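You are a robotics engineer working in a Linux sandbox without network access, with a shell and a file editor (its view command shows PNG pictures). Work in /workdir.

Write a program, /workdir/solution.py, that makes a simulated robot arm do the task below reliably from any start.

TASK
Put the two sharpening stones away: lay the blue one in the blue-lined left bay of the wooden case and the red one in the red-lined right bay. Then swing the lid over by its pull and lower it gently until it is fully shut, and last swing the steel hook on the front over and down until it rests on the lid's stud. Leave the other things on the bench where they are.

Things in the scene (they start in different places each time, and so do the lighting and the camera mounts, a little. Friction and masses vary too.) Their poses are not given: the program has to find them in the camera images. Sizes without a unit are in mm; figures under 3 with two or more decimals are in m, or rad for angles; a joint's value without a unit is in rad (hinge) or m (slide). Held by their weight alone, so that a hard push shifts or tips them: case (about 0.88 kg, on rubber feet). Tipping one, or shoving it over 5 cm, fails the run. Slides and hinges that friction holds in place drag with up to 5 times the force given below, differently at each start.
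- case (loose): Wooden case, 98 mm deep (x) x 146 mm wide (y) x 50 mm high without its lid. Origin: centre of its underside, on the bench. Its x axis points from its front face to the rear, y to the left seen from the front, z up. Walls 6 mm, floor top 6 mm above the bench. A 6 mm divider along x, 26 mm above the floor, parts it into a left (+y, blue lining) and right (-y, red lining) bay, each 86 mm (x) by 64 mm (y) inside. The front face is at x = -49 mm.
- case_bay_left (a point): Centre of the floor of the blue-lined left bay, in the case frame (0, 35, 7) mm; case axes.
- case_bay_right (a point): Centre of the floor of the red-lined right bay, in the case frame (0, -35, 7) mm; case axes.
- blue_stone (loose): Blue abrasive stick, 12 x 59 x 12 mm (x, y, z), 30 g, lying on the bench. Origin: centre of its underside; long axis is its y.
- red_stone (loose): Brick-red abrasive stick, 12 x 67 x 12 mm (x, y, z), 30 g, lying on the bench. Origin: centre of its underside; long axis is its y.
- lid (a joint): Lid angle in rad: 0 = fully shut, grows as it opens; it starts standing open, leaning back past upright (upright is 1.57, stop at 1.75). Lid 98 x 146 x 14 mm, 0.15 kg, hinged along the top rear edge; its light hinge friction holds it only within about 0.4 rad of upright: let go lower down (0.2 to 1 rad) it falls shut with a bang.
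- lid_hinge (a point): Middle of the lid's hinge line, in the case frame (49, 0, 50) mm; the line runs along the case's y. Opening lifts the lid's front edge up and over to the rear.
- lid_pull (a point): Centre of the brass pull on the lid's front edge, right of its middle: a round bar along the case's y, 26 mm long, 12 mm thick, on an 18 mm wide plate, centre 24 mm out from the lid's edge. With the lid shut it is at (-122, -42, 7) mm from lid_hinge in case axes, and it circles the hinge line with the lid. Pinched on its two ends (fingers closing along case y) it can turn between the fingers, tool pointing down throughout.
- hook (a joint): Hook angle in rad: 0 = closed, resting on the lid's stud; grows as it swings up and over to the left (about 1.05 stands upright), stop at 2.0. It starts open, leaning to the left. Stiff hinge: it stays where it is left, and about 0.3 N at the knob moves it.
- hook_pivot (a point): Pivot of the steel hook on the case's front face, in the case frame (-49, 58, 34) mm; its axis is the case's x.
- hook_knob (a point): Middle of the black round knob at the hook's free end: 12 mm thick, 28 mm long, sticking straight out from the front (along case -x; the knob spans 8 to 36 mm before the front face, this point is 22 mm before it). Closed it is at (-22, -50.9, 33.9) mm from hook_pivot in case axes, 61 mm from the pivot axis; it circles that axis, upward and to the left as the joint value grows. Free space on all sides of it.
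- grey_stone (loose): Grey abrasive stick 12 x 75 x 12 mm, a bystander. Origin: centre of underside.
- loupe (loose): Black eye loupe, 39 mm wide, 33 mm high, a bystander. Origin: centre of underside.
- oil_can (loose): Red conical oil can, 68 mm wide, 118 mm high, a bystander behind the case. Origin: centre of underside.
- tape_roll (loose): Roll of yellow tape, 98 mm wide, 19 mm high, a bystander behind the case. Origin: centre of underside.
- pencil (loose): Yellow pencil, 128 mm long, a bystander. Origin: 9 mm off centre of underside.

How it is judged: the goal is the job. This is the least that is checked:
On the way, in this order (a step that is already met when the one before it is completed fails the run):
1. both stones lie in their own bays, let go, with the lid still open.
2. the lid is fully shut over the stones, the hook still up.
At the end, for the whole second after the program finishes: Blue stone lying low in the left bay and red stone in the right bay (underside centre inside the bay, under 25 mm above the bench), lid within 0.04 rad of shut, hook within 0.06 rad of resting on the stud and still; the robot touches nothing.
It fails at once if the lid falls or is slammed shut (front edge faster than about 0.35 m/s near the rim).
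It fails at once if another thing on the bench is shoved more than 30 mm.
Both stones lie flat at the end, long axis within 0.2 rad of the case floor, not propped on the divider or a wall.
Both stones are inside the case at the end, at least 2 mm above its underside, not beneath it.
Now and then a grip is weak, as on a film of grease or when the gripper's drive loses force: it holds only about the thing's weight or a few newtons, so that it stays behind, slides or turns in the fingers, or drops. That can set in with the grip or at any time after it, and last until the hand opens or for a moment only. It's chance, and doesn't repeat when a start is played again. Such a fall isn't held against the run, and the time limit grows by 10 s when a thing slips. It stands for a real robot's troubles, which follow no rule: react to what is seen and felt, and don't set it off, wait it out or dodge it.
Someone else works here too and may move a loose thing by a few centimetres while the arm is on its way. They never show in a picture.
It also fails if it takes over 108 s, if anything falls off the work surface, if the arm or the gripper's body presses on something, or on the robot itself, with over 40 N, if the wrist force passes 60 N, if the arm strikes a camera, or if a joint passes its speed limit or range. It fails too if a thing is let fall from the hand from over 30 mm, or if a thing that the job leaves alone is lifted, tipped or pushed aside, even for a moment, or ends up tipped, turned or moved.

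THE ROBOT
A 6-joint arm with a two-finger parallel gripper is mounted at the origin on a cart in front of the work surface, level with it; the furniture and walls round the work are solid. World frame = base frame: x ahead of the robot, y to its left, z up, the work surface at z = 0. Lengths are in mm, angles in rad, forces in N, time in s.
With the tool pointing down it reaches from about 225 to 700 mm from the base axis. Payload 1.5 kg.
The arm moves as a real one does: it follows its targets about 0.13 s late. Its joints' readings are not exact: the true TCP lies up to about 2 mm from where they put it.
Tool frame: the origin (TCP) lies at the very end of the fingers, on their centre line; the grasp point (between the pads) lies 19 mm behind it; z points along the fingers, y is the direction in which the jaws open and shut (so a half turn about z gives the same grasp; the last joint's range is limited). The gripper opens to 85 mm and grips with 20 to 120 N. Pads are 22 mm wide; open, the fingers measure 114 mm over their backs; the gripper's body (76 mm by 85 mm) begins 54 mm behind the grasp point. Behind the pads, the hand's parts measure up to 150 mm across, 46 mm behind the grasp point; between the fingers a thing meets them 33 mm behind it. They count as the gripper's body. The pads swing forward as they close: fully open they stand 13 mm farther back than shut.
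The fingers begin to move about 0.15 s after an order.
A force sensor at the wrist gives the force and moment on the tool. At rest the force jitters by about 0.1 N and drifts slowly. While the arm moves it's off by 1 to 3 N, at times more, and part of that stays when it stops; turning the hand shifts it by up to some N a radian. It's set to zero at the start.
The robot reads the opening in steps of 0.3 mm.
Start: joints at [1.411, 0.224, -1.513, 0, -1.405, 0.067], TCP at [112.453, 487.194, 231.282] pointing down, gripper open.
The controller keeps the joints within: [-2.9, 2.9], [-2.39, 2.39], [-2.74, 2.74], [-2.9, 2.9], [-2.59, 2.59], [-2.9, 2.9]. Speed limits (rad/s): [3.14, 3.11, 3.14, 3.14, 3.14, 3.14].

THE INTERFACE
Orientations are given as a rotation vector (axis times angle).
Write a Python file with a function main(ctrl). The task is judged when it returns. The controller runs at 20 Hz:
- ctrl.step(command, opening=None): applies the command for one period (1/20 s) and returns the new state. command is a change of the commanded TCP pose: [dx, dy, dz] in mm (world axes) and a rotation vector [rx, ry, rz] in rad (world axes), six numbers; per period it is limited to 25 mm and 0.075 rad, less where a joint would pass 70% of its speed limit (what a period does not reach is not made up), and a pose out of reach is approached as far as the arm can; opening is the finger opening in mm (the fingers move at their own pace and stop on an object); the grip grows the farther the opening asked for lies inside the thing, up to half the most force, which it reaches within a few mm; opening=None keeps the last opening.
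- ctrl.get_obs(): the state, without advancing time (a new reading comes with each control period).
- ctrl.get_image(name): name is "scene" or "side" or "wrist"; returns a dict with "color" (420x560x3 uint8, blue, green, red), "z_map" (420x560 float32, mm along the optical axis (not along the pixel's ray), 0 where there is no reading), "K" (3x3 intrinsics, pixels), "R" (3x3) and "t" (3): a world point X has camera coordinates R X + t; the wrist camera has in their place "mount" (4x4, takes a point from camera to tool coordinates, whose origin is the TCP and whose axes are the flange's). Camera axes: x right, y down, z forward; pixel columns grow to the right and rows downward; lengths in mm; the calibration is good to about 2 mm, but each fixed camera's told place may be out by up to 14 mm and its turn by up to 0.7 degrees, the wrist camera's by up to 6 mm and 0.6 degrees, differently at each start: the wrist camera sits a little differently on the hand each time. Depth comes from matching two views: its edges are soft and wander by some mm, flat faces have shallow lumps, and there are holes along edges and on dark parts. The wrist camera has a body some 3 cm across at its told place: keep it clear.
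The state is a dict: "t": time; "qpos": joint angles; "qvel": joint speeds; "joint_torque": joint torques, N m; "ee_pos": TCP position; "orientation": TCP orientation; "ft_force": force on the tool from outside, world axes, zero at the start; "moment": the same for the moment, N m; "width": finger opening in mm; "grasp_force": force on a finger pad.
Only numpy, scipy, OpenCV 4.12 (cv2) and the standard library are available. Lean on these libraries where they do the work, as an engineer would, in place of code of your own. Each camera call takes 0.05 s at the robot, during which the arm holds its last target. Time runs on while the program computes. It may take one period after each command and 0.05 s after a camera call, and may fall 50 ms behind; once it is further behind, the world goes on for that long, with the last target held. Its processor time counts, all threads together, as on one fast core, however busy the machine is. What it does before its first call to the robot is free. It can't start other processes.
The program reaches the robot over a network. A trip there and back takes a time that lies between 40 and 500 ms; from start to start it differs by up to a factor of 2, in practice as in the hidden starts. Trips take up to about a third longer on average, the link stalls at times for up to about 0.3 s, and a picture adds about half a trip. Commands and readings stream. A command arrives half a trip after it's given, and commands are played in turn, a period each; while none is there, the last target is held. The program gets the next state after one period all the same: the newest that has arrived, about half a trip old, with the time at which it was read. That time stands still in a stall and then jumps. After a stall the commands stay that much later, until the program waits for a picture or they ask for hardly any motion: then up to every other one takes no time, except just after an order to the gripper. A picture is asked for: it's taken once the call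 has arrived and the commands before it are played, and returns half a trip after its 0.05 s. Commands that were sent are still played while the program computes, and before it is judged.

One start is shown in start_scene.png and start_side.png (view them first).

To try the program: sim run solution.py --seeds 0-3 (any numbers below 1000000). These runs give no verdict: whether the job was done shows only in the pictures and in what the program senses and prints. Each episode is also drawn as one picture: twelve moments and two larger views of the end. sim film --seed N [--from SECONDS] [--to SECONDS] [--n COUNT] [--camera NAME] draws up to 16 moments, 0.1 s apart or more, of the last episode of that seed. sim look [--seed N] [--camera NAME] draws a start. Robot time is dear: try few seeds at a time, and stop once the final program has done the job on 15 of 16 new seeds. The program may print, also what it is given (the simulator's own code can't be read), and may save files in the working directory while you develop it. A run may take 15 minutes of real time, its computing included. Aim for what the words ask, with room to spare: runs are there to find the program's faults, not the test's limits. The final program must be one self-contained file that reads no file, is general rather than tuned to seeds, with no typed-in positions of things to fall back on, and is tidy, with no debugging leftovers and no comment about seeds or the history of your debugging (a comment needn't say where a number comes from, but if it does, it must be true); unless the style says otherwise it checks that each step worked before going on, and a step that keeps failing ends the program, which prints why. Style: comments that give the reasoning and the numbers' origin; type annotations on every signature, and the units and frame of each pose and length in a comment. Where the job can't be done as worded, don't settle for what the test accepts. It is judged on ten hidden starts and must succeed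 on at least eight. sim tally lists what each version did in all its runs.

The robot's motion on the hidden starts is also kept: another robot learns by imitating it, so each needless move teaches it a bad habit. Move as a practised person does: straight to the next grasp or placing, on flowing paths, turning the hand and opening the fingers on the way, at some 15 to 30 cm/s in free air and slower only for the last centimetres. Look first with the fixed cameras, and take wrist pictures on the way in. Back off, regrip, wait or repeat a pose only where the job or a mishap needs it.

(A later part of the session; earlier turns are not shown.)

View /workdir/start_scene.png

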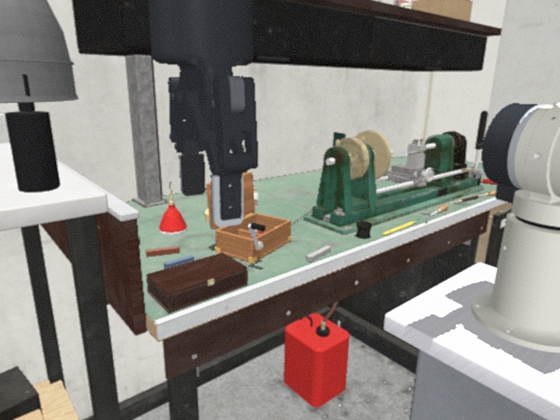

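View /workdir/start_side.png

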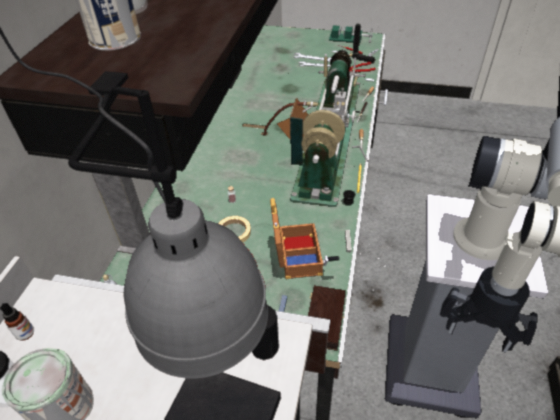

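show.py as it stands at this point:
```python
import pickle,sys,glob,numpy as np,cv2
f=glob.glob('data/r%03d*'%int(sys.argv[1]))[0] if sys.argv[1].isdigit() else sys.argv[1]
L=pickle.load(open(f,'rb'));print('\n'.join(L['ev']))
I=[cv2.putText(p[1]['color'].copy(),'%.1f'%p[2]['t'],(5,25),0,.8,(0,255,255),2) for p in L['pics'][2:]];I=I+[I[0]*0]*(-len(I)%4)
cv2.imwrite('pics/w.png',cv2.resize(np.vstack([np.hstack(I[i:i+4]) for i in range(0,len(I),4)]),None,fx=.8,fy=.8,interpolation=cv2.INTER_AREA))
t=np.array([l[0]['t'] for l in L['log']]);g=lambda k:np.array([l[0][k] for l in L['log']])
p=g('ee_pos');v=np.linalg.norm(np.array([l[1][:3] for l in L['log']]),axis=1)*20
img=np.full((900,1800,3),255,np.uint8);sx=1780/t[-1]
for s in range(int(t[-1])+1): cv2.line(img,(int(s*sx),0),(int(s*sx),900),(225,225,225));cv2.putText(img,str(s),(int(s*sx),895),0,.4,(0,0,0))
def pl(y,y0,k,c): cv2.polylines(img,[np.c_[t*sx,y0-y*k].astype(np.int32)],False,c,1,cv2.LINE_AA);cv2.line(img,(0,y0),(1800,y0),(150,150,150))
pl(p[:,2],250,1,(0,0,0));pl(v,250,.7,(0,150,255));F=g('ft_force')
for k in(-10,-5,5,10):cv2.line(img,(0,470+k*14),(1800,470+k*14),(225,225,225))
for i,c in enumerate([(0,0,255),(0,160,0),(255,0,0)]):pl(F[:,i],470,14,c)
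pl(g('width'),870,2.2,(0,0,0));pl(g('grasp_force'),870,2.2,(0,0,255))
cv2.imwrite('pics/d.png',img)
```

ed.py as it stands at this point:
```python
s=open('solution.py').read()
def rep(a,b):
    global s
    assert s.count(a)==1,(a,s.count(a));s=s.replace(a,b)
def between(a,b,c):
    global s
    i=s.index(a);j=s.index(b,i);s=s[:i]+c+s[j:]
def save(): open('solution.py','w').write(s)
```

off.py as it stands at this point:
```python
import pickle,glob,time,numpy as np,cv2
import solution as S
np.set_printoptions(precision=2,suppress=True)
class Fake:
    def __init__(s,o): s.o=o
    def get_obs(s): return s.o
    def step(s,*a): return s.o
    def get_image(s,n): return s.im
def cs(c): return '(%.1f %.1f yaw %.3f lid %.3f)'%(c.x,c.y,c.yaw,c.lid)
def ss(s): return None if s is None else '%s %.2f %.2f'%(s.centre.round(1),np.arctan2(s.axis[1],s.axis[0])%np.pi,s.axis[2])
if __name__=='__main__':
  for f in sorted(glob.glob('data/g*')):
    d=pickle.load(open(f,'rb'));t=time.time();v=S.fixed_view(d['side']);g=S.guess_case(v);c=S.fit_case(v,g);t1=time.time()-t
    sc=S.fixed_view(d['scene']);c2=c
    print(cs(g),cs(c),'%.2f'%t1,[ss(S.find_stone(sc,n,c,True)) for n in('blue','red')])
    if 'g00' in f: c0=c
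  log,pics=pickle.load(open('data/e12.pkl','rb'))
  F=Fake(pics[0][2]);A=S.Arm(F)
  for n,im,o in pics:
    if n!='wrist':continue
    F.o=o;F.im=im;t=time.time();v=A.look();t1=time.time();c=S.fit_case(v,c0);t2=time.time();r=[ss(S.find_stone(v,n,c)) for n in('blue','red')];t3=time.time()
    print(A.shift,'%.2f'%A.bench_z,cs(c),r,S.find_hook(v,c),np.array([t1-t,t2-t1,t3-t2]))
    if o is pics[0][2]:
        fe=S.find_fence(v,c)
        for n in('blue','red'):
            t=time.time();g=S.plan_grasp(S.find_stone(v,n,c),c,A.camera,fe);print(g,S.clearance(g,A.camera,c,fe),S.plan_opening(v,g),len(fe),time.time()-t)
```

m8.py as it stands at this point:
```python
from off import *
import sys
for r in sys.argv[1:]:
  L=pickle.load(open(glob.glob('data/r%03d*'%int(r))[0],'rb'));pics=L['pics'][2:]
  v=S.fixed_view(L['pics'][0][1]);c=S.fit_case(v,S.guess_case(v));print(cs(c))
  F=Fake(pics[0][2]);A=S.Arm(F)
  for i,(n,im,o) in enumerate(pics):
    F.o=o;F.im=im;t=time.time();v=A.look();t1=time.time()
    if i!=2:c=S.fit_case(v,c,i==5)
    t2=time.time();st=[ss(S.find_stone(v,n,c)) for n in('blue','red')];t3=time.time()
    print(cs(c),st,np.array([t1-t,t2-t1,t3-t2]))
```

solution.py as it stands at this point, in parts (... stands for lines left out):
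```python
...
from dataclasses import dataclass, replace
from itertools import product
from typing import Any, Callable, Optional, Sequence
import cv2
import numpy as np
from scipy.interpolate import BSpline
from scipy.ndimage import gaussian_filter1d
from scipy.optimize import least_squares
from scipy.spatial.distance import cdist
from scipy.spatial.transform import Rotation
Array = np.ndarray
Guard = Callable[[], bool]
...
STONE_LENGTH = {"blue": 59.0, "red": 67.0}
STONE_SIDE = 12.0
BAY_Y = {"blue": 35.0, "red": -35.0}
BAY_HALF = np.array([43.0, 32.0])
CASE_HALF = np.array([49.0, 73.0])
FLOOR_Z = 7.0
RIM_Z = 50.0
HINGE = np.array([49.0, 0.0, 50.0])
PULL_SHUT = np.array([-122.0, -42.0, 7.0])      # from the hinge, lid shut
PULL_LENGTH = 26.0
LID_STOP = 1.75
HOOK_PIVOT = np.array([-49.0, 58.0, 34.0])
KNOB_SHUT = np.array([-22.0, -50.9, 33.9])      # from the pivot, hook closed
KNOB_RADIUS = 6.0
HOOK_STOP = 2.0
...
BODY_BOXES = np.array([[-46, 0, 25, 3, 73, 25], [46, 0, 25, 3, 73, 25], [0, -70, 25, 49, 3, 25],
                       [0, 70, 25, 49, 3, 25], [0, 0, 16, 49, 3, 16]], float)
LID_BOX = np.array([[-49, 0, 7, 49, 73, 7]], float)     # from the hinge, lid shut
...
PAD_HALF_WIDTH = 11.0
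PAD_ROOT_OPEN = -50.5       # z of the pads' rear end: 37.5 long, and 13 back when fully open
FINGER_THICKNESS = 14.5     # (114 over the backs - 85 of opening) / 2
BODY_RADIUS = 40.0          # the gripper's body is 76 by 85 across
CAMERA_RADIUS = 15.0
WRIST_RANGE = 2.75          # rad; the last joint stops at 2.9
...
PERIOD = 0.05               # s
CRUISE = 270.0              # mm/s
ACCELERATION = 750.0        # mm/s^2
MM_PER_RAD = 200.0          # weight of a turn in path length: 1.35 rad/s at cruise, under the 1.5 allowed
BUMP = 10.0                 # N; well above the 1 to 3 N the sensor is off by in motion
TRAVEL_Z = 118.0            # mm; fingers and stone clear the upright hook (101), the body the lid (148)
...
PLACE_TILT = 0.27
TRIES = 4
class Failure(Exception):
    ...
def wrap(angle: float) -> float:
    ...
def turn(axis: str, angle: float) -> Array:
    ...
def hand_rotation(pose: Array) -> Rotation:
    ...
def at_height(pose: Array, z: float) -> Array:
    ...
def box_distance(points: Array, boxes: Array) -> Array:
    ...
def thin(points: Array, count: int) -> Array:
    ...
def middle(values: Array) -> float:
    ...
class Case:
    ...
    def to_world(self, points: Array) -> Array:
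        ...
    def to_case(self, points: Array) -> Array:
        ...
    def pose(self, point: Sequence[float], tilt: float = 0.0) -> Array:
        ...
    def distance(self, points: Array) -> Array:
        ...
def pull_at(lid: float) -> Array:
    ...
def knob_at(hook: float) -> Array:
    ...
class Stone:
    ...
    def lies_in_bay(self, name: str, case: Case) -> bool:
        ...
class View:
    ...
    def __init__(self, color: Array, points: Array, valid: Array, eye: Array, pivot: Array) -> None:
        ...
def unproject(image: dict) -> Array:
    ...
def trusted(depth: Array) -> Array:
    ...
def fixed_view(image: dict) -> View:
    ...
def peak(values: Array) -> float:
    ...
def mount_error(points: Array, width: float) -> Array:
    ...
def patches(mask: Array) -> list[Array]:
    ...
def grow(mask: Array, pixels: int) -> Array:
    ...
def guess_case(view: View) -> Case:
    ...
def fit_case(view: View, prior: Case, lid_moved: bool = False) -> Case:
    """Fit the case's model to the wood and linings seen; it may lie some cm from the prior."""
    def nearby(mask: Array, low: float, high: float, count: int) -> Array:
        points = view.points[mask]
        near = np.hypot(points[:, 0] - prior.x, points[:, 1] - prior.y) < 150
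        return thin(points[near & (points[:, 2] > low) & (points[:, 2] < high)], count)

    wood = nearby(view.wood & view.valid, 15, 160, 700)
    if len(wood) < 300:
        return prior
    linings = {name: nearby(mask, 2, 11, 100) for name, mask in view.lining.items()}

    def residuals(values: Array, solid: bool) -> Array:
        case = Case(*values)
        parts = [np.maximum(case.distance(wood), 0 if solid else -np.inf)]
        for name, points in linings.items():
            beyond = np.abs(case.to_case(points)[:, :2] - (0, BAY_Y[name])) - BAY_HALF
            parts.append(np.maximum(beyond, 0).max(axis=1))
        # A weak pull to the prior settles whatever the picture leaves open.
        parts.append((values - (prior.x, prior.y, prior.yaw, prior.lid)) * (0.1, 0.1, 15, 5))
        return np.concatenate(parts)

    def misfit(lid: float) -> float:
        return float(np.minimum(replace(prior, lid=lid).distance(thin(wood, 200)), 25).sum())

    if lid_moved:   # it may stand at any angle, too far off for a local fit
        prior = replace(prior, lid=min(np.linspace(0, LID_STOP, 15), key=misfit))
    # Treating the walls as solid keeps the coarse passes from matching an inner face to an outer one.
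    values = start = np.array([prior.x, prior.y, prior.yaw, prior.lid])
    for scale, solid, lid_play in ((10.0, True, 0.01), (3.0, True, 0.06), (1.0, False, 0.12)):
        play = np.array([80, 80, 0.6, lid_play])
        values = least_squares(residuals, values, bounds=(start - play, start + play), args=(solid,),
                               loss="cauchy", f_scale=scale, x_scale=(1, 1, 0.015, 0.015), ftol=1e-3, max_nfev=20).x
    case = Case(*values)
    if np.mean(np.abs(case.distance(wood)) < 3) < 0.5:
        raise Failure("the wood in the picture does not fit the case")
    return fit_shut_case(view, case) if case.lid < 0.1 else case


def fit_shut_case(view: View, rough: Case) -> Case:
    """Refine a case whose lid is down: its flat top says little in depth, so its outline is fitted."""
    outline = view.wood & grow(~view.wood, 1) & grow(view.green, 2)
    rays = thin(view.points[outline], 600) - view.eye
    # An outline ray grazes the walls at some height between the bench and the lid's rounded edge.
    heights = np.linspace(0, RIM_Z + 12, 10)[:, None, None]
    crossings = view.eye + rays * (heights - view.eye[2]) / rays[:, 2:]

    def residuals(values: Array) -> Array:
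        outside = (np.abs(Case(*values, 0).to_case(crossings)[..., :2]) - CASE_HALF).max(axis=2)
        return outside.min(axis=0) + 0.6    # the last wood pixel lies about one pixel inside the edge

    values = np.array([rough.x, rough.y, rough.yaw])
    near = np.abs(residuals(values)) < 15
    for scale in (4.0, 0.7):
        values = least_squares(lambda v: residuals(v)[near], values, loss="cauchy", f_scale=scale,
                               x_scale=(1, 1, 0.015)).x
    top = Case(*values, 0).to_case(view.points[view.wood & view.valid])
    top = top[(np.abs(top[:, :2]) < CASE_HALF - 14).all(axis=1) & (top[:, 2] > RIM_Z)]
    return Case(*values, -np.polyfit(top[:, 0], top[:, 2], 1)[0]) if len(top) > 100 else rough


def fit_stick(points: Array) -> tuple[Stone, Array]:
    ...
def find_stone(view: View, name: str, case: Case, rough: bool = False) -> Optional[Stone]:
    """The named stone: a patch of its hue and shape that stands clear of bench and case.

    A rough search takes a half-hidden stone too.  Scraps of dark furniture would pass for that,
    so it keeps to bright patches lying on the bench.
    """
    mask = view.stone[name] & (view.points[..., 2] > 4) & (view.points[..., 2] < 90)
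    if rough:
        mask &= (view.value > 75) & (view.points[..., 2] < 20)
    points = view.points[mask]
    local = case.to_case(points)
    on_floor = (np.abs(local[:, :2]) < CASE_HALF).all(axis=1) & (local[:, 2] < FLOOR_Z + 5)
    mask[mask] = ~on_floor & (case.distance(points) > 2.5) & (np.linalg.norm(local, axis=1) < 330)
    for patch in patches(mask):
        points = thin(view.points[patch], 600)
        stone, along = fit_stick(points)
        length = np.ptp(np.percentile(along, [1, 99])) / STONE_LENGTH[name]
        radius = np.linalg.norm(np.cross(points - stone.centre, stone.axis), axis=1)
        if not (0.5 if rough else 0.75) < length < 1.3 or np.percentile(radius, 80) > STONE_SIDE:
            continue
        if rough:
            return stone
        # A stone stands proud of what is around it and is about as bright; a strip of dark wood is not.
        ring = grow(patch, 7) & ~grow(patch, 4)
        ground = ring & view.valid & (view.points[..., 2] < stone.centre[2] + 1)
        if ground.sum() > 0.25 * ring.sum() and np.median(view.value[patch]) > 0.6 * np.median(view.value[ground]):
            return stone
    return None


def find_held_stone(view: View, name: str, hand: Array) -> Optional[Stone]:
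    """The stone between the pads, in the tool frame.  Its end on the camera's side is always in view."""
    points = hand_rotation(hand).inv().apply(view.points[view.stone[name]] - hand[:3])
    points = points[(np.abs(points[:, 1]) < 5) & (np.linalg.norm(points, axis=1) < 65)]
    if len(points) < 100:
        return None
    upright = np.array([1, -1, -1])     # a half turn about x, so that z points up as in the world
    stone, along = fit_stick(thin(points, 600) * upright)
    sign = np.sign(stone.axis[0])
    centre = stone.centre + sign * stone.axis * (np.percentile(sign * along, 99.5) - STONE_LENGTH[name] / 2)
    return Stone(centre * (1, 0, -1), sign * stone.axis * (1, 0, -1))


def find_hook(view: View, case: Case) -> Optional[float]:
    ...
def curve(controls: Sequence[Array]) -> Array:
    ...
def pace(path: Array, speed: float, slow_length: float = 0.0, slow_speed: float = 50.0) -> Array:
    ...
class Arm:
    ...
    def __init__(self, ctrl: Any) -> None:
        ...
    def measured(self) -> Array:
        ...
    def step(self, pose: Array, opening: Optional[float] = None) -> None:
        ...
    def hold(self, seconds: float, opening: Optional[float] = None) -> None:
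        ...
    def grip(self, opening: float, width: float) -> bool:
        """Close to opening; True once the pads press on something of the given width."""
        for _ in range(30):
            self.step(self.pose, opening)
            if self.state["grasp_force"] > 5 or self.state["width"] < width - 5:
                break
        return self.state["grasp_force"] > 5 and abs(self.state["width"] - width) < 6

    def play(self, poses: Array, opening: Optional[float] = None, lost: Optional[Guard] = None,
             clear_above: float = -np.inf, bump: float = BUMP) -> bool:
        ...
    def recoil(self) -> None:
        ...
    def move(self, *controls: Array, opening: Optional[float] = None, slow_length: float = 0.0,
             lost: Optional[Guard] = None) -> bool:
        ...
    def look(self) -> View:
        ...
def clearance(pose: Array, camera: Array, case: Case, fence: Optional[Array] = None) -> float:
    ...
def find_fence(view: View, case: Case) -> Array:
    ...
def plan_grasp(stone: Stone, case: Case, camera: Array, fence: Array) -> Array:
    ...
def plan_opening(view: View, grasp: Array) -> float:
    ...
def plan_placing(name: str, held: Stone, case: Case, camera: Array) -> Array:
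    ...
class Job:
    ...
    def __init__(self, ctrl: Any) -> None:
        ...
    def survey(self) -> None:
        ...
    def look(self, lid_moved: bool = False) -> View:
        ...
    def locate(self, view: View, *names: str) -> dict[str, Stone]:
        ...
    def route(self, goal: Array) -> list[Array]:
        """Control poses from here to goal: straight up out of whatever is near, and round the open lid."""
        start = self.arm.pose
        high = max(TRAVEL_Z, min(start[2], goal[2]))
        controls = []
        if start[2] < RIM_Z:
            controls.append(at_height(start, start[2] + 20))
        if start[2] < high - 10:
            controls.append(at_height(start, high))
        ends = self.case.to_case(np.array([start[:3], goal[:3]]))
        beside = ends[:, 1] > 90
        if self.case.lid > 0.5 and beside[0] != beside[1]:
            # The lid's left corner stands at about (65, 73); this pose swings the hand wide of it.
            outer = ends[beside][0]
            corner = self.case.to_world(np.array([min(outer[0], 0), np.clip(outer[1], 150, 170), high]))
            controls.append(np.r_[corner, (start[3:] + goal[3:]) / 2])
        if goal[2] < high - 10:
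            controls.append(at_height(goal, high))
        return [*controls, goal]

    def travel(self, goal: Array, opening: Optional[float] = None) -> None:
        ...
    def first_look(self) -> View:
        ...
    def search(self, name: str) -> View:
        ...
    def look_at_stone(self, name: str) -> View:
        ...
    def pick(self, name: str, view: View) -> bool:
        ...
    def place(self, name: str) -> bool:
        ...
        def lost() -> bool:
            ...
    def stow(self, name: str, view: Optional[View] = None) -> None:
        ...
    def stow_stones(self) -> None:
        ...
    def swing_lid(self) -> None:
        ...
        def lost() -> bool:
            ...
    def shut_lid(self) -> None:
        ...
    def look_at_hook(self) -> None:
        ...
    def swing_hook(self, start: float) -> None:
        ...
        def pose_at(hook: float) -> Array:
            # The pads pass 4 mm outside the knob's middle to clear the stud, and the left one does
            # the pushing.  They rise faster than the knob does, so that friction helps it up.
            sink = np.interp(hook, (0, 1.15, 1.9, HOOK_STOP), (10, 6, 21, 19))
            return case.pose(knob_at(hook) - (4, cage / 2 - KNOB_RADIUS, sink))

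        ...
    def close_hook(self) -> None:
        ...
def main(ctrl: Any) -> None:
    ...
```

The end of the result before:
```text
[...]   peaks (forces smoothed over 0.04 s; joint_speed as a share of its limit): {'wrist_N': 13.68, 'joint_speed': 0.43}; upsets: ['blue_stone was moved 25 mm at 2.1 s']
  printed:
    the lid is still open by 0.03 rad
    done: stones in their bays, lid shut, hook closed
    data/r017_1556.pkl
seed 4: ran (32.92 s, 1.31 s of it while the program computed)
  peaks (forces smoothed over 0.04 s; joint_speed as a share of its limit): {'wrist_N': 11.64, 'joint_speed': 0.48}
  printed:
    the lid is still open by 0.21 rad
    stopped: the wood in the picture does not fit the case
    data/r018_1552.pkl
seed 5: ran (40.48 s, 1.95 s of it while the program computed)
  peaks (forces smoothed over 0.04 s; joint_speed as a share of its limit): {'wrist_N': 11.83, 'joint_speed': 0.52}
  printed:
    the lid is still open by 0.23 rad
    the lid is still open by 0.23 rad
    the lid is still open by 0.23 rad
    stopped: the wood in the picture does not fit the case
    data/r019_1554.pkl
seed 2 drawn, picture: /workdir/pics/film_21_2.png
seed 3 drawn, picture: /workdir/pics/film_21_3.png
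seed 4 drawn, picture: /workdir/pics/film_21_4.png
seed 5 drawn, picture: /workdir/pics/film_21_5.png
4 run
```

```bash
cd /workdir; for r in 17 18 19; do echo == $r; python3 show.py $r | tail -n +4; done; cp pics/w.png pics/w2.png; echo; python3 show.py 20
```

View /workdir/pics/w.png

View /workdir/pics/d.png

```text
== 17
  2.8 mount_error  [-0.3   0.44 -3.55]
  2.8 fit_case  case 476.1 143.0 yaw 0.239 lid 1.745
  2.8 find_stone blue [563.6 349.3   6.3] h1.33 s0.00
  2.8 find_stone red [497.6 340.    6.5] h1.57 s-0.00
  2.8 find_stone red [497.6 340.    6.5] h1.57 s-0.00
  2.8 plan_grasp gap 34 [497.63 340.04   5.98   1.57   0.27]
  2.8 plan_opening  46.000
  7.6 fit_case  case 477.0 143.1 yaw 0.238 lid 1.743
  7.6 find_held_stone red [-1.5 -0.   0.3] h0.00 s0.27
  7.6 plan_placing gap 18 [485.87 112.37  15.91   0.24   0.27]
  9.4 plan_grasp gap 39 [563.6  349.34   5.77   1.33   0.27]
 11.8 find_stone blue [565.4 350.    6.4] h1.32 s-0.00
 11.8 plan_grasp gap 40 [565.44 349.97   5.83   1.32   0.27]
 11.8 plan_opening  46.000
 16.0 fit_case  case 476.6 142.7 yaw 0.237 lid 1.742
 16.0 find_held_stone blue [-1.6 -0.   0.5] h0.00 s0.27
 16.0 plan_placing gap 24 [470.39 174.11  16.28   0.24   0.27]
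 19.1 fit_case  case 477.2 143.5 yaw 0.236 lid 1.745
 19.1 find_stone blue [470.9 174.3  12.7] h0.23 s0.00
 19.1 find_stone red [486.6 112.3  12.6] h0.25 s0.00
 24.7 fit_case  case 478.7 142.3 yaw 0.244 lid 0.035
 24.7 find_hook  1.550
 28.6 fit_case  case 478.3 143.0 yaw 0.243 lid -0.000
 28.6 find_hook  1.547
 32.8 fit_case  case 478.7 142.7 yaw 0.243 lid -0.001
 32.8 find_hook  0.002
== 18
  3.0 mount_error  [0.2  0.17 3.47]
  3.0 fit_case  case 502.6 159.5 yaw 0.091 lid 1.704
  3.0 find_stone blue [577.6 343.5   6.4] h1.34 s0.00
  3.0 find_stone red [504.4 338.    6.5] h1.56 s-0.00
  3.0 find_stone red [504.4 338.    6.5] h1.56 s-0.00
  3.0 plan_grasp gap 40 [504.36 338.     5.92   1.56   0.27]
  3.0 plan_opening  46.000
  8.0 fit_case  case 502.8 159.5 yaw 0.092 lid 1.706
  8.0 find_held_stone red [-1.6 -0.   0.3] h0.00 s0.27
  8.0 plan_placing gap 16 [507.17 127.79  16.22   0.09   0.29]
  9.8 plan_grasp gap 25 [577.64 343.46   5.83   1.34   0.27]
 12.3 find_stone blue [578.7 344.1   6.4] h1.34 s-0.01
 12.3 plan_grasp gap 25 [578.73 344.11   5.87   1.34   0.27]
 12.3 plan_opening  46.000
 16.5 fit_case  case 502.9 159.4 yaw 0.090 lid 1.704
 16.5 find_held_stone blue [-2. -0. -0.] h0.00 s0.27
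 16.5 plan_placing gap 21 [501.97 191.46  15.9    0.09   0.27]
 19.6 fit_case  case 502.8 159.9 yaw 0.090 lid 1.711
 19.6 find_stone blue [501.4 191.6  12.6] h0.10 s-0.00
 19.6 find_stone red [507.3 128.3  12.6] h0.09 s-0.00
 25.2 fit_case  case 489.1 159.7 yaw 0.117 lid 0.215
 25.2 find_hook  1.574
 29.5 fit_case  case 504.2 159.3 yaw 0.101 lid -0.000
== 19
  3.0 mount_error  [3.37 1.48 1.52]
  3.0 fit_case  case 496.9 177.5 yaw 0.140 lid 1.689
  3.0 find_stone blue [497.9 338.1   6.4] h1.24 s0.02
  3.0 find_stone red [568.  359.1   6.4] h1.38 s0.00
  3.0 find_stone blue [497.9 338.1   6.4] h1.24 s0.02
  3.0 plan_grasp gap 35 [497.94 338.13   5.83   1.24   0.27]
  3.0 plan_opening  46.000
  7.4 fit_case  case 497.9 177.0 yaw 0.142 lid 1.691
  7.4 find_held_stone blue [-2.1 -0.   0.5] h0.00 s0.27
  7.4 plan_placing gap 20 [495.21 208.92  16.45   0.14   0.27]
  9.0 plan_grasp gap 19 [568.   359.05   5.86   1.38   0.27]
 11.3 find_stone red [568.9 359.7   6.5] h1.38 s-0.00
 11.3 plan_grasp gap 20 [568.87 359.74   5.93   1.38   0.27]
 11.3 plan_opening  46.000
 15.6 fit_case  case 498.5 176.7 yaw 0.142 lid 1.691
 15.6 find_held_stone red [-1.9 -0.  -0.4] h0.00 s0.27
 15.6 plan_placing gap 13 [504.95 145.34  15.67   0.14   0.29]
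 18.5 fit_case  case 499.0 177.7 yaw 0.144 lid 1.694
 18.5 find_stone blue [495.5 209.2  12.8] h0.14 s-0.01
 18.5 find_stone red [504.9 145.6  12.8] h0.13 s0.00
 23.8 fit_case  case 482.3 187.0 yaw 0.139 lid 0.226
 23.8 find_hook  1.375
 27.8 fit_case  case 500.9 177.8 yaw 0.146 lid -0.000
 29.2 fit_case  case 481.8 186.7 yaw 0.144 lid 0.234
 29.2 find_hook  1.421
 33.2 fit_case  case 501.1 177.8 yaw 0.143 lid 0.000
 34.6 fit_case  case 481.8 187.3 yaw 0.169 lid 0.226
 34.6 find_hook  1.444

  0.0 fit_case  case 494.3 150.9 yaw 0.108 lid 1.747
  0.0 find_stone blue [567.8 351.7   4.5] h1.28 s-0.00
  0.0 find_stone red [495.  356.4   5.2] h1.39 s0.03
  3.0 mount_error  [-5.04  0.81 -0.84]
  3.0 fit_case  case 480.5 146.8 yaw 0.086 lid 1.733
  3.0 find_stone blue [587.1 337.3   6.4] h1.25 s0.00
  3.0 find_stone red [504.5 349.8   6.4] h1.32 s-0.00
  3.0 find_stone red [504.5 349.8   6.4] h1.32 s-0.00
  3.0 plan_grasp gap 45 [504.55 349.77   5.83   1.32   0.27]
  3.0 plan_opening  46.000
  6.1 plan_grasp gap 45 [504.55 349.77   5.83   1.32   0.27]
  7.0 find_stone red [502.1 349.5   6.4] h1.31 s-0.00
  7.0 plan_grasp gap 45 [502.09 349.52   5.79   1.31   0.27]
  7.0 plan_opening  46.000
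 11.2 fit_case  case 482.2 146.1 yaw 0.083 lid 1.735
 11.2 find_held_stone red [-1.  -0.  -0.2] h0.00 s0.27
 11.2 plan_placing gap 17 [485.91 114.34  15.41   0.08   0.27]
 12.8 plan_grasp gap 36 [587.07 337.34   5.79   1.25   0.27]
 15.3 find_stone blue [588.4 338.8   6.5] h1.25 s-0.00
 15.3 plan_grasp gap 38 [588.43 338.85   5.91   1.25   0.27]
 15.3 plan_opening  46.000
 19.4 fit_case  case 481.8 145.7 yaw 0.082 lid 1.735
 19.4 find_held_stone blue [-1.7 -0.   0.5] h0.00 s0.27
 19.4 plan_placing gap 23 [480.78 177.69  16.2    0.08   0.27]
 22.4 fit_case  case 482.5 147.1 yaw 0.085 lid 1.738
 22.4 find_stone blue [481.2 177.8  12.6] h0.08 s0.00
 22.4 find_stone red [486.7 114.7  12.7] h0.09 s0.01
 27.9 fit_case  case 474.8 149.8 yaw 0.106 lid 0.200
 27.9 find_hook  1.739
 31.9 fit_case  case 484.0 145.9 yaw 0.091 lid 0.001
 33.4 fit_case  case 475.9 149.4 yaw 0.111 lid 0.197
 33.4 find_hook  1.747
 37.4 fit_case  case 484.0 146.0 yaw 0.091 lid 0.001
 38.7 fit_case  case 476.5 141.7 yaw 0.070 lid 0.198
 38.7 find_hook  1.786
 42.9 fit_case  case 484.3 145.9 yaw 0.091 lid 0.001
 44.2 fit_case  case 483.3 146.5 yaw 0.090 lid -0.000
 44.2 find_hook  1.768
 48.7 fit_case  case 483.7 145.9 yaw 0.090 lid 0.001
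 48.7 find_hook  0.006
```

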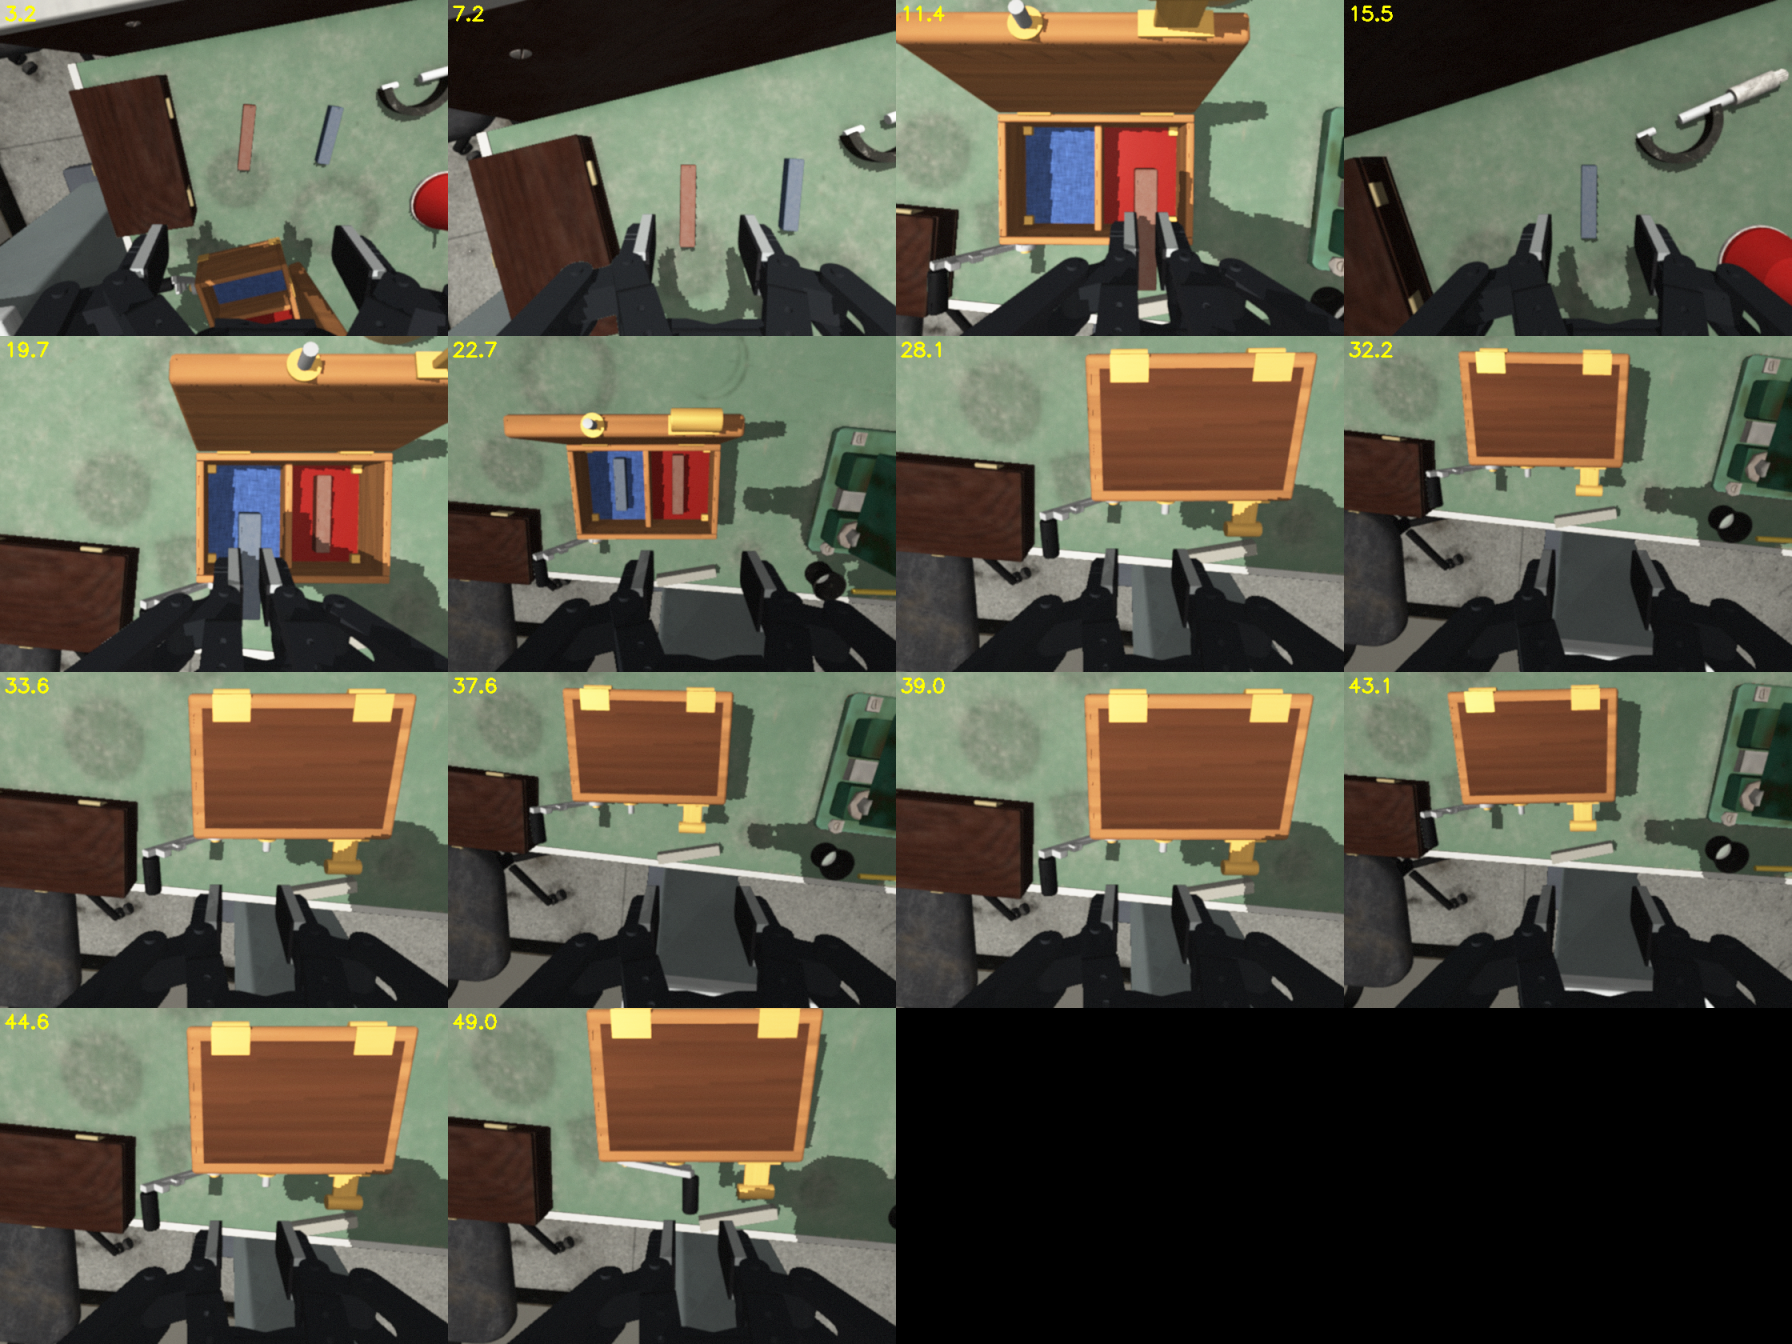

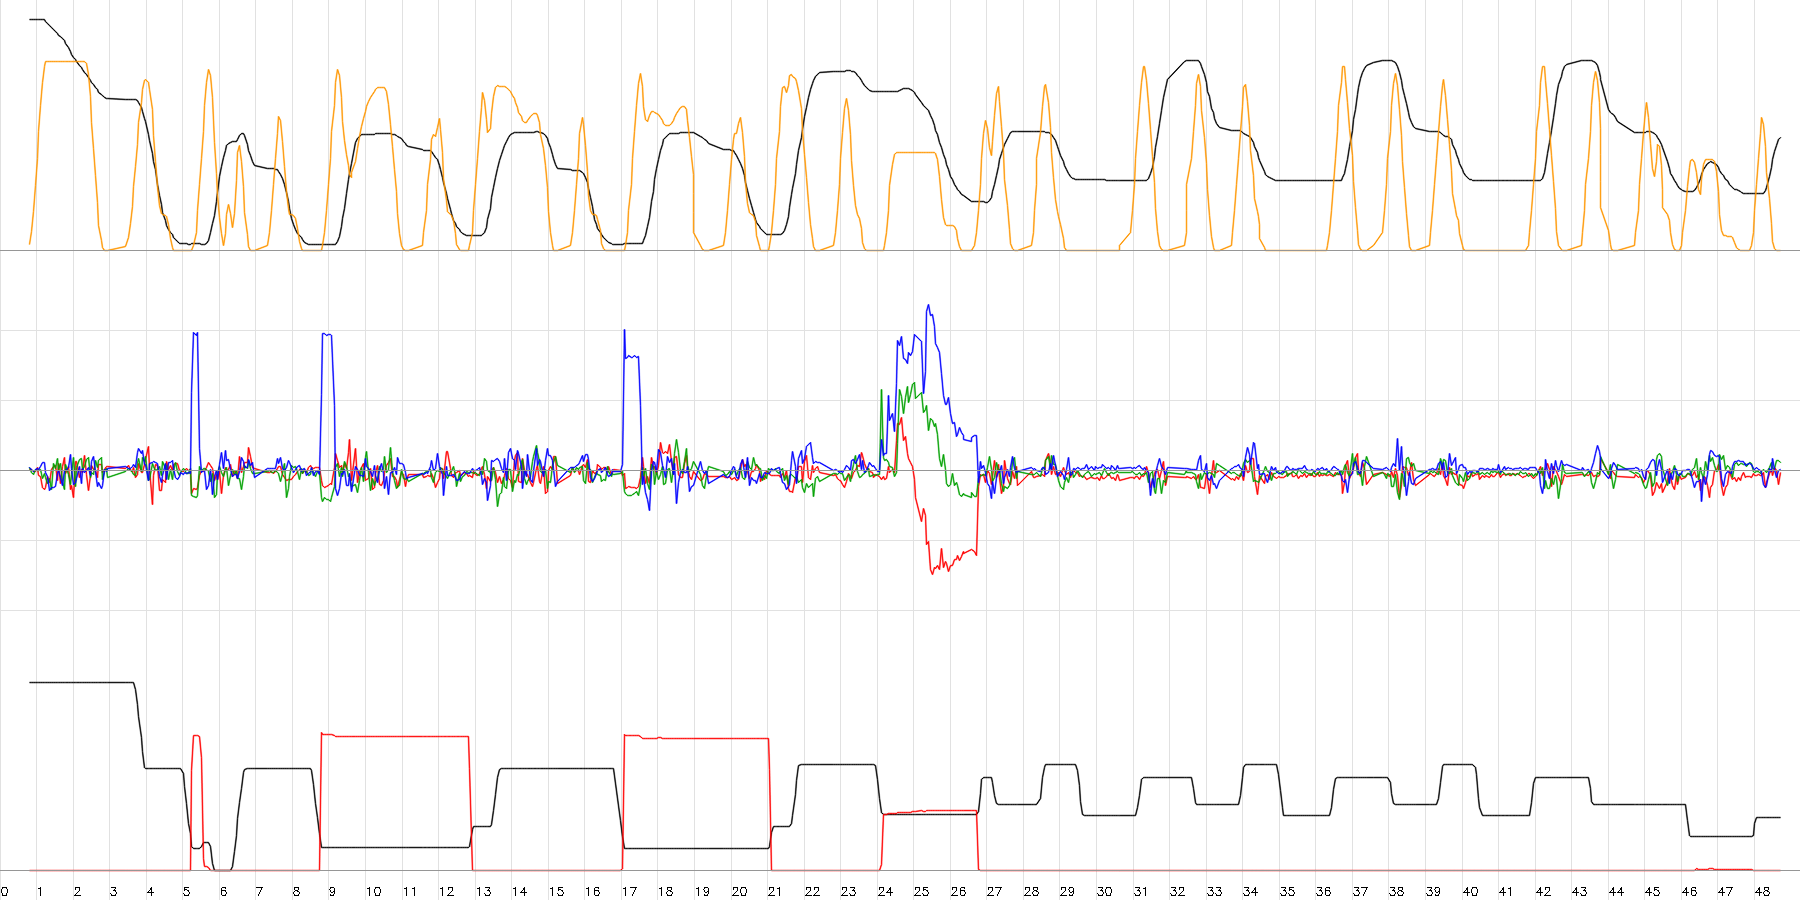

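```bash
cd /workdir; python3 - <<'E'
from ed import *
rep("np.minimum(replace(prior, lid=lid).distance(thin(wood, 200)), 25).sum()","np.minimum(np.abs(replace(prior, lid=lid).distance(thin(wood, 200))), 25).sum()")
rep('''ftol=1e-3, max_nfev=20).x
    case = Case(*values)
''','''ftol=1e-3, max_nfev=20).x
        if values[3] < 0.1:
            return fit_shut_case(view, Case(*values))
    case = Case(*values)
''')
rep("    return fit_shut_case(view, case) if case.lid < 0.1 else case\n","    return case\n")
rep("view.points[view.wood & view.valid])\n    top =","thin(view.points[view.valid], 20000))\n    top =")
between("        if rough:\n            return stone","    return None\n",'''        if rough or np.all(np.abs(case.to_case(stone.centre)[:2]) < CASE_HALF):
            return stone
        # Out on the bench, strips of other things look alike; but a stone stands proud on all sides
        # and is about as bright as the ground it lies on.
        ring = grow(patch, 7) & ~grow(patch, 4) & view.valid
        ground = ring & (view.points[..., 2] < stone.centre[2] + 1)
        if (stone.centre[2] > 3.5 and ground.sum() > 0.65 * ring.sum()
                and np.median(view.value[patch]) > 0.6 * np.median(view.value[ground])):
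            return stone
''')
rep('''        high = max(TRAVEL_Z, min(start[2], goal[2]))
''','''        hop = np.linalg.norm(start[:2] - goal[:2]) < 40
        high = max(start[2], goal[2]) if hop else max(TRAVEL_Z, min(start[2], goal[2]))
''')
rep('''self.state["width"] < width - 5:''','''self.state["width"] < max(opening + 0.2, width - 5):''')
save()
E
cat > m8.py <<'E'
from off import *
import sys
for r in sys.argv[1:]:
  L=pickle.load(open(glob.glob('data/r%03d*'%int(r))[0],'rb'));pics=L['pics'][2:];print('==',r)
  v=S.fixed_view(L['pics'][0][1]);c=S.fit_case(v,S.guess_case(v))
  F=Fake(pics[0][2]);A=S.Arm(F);lm=False
  for i,(n,im,o) in enumerate(pics):
    F.o=o;F.im=im;v=A.look();q=c.to_case(o['ee_pos'])
    if q[0]<-45 and q[1]<120: lm=True
    if i==0 or q[1]<120:c=S.fit_case(v,c,lm)
    st=[ss(S.find_stone(v,n,c)) for n in('blue','red')]
    print(round(o['t'],1),cs(c),st,S.find_hook(v,c) if lm else '')
E
OMP_NUM_THREADS=1 python3 m8.py 14 16 17 18 19 20
```

```text
== 14
3.3 (493.0 144.7 yaw 0.070 lid 1.721) ['[574.  356.9   6.4] 1.73 -0.00', '[507.6 356.5   6.4] 1.21 -0.00'] 
8.2 (493.2 145.2 yaw 0.071 lid 1.720) [None, None] 
12.6 (493.2 145.2 yaw 0.071 lid 1.720) ['[574.6 358.    6.4] 1.73 -0.01', None] 
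17.3 (493.2 143.5 yaw 0.072 lid 1.719) [None, '[496.7 108.6  12.8] 0.07 0.00'] 
20.5 (493.5 144.5 yaw 0.072 lid 1.725) ['[492.7 178.3  12.8] 0.08 0.00', '[498.3 108.9  12.9] 0.09 0.01'] 
27.2 (496.0 141.4 yaw 0.085 lid -0.000) [None, None] 1.70680262614935
31.2 (495.4 142.6 yaw 0.087 lid -0.001) [None, None] 1.5844189407594842
35.1 (496.2 143.5 yaw 0.090 lid -0.000) [None, None] 0.13103412629853187
38.4 (496.6 143.3 yaw 0.092 lid -0.001) [None, None] 0.005527905272763949
== 16
3.4 (489.7 185.5 yaw 0.348 lid 1.725) ['[573.8 325.2   6.4] 1.49 0.00', '[500.6 339.1   6.4] 1.60 -0.00'] 
8.3 (489.4 185.4 yaw 0.350 lid 1.726) [None, None] 
Traceback (most recent call last):
  File "/workdir/m8.py", line 10, in <module>
    if i==0 or q[1]<120:c=S.fit_case(v,c,lm)
                          ~~~~~~~~~~^^^^^^^^
  File "/workdir/solution.py", line 303, in fit_case
    raise Failure("the wood in the picture does not fit the case")
solution.Failure: the wood in the picture does not fit the case
```

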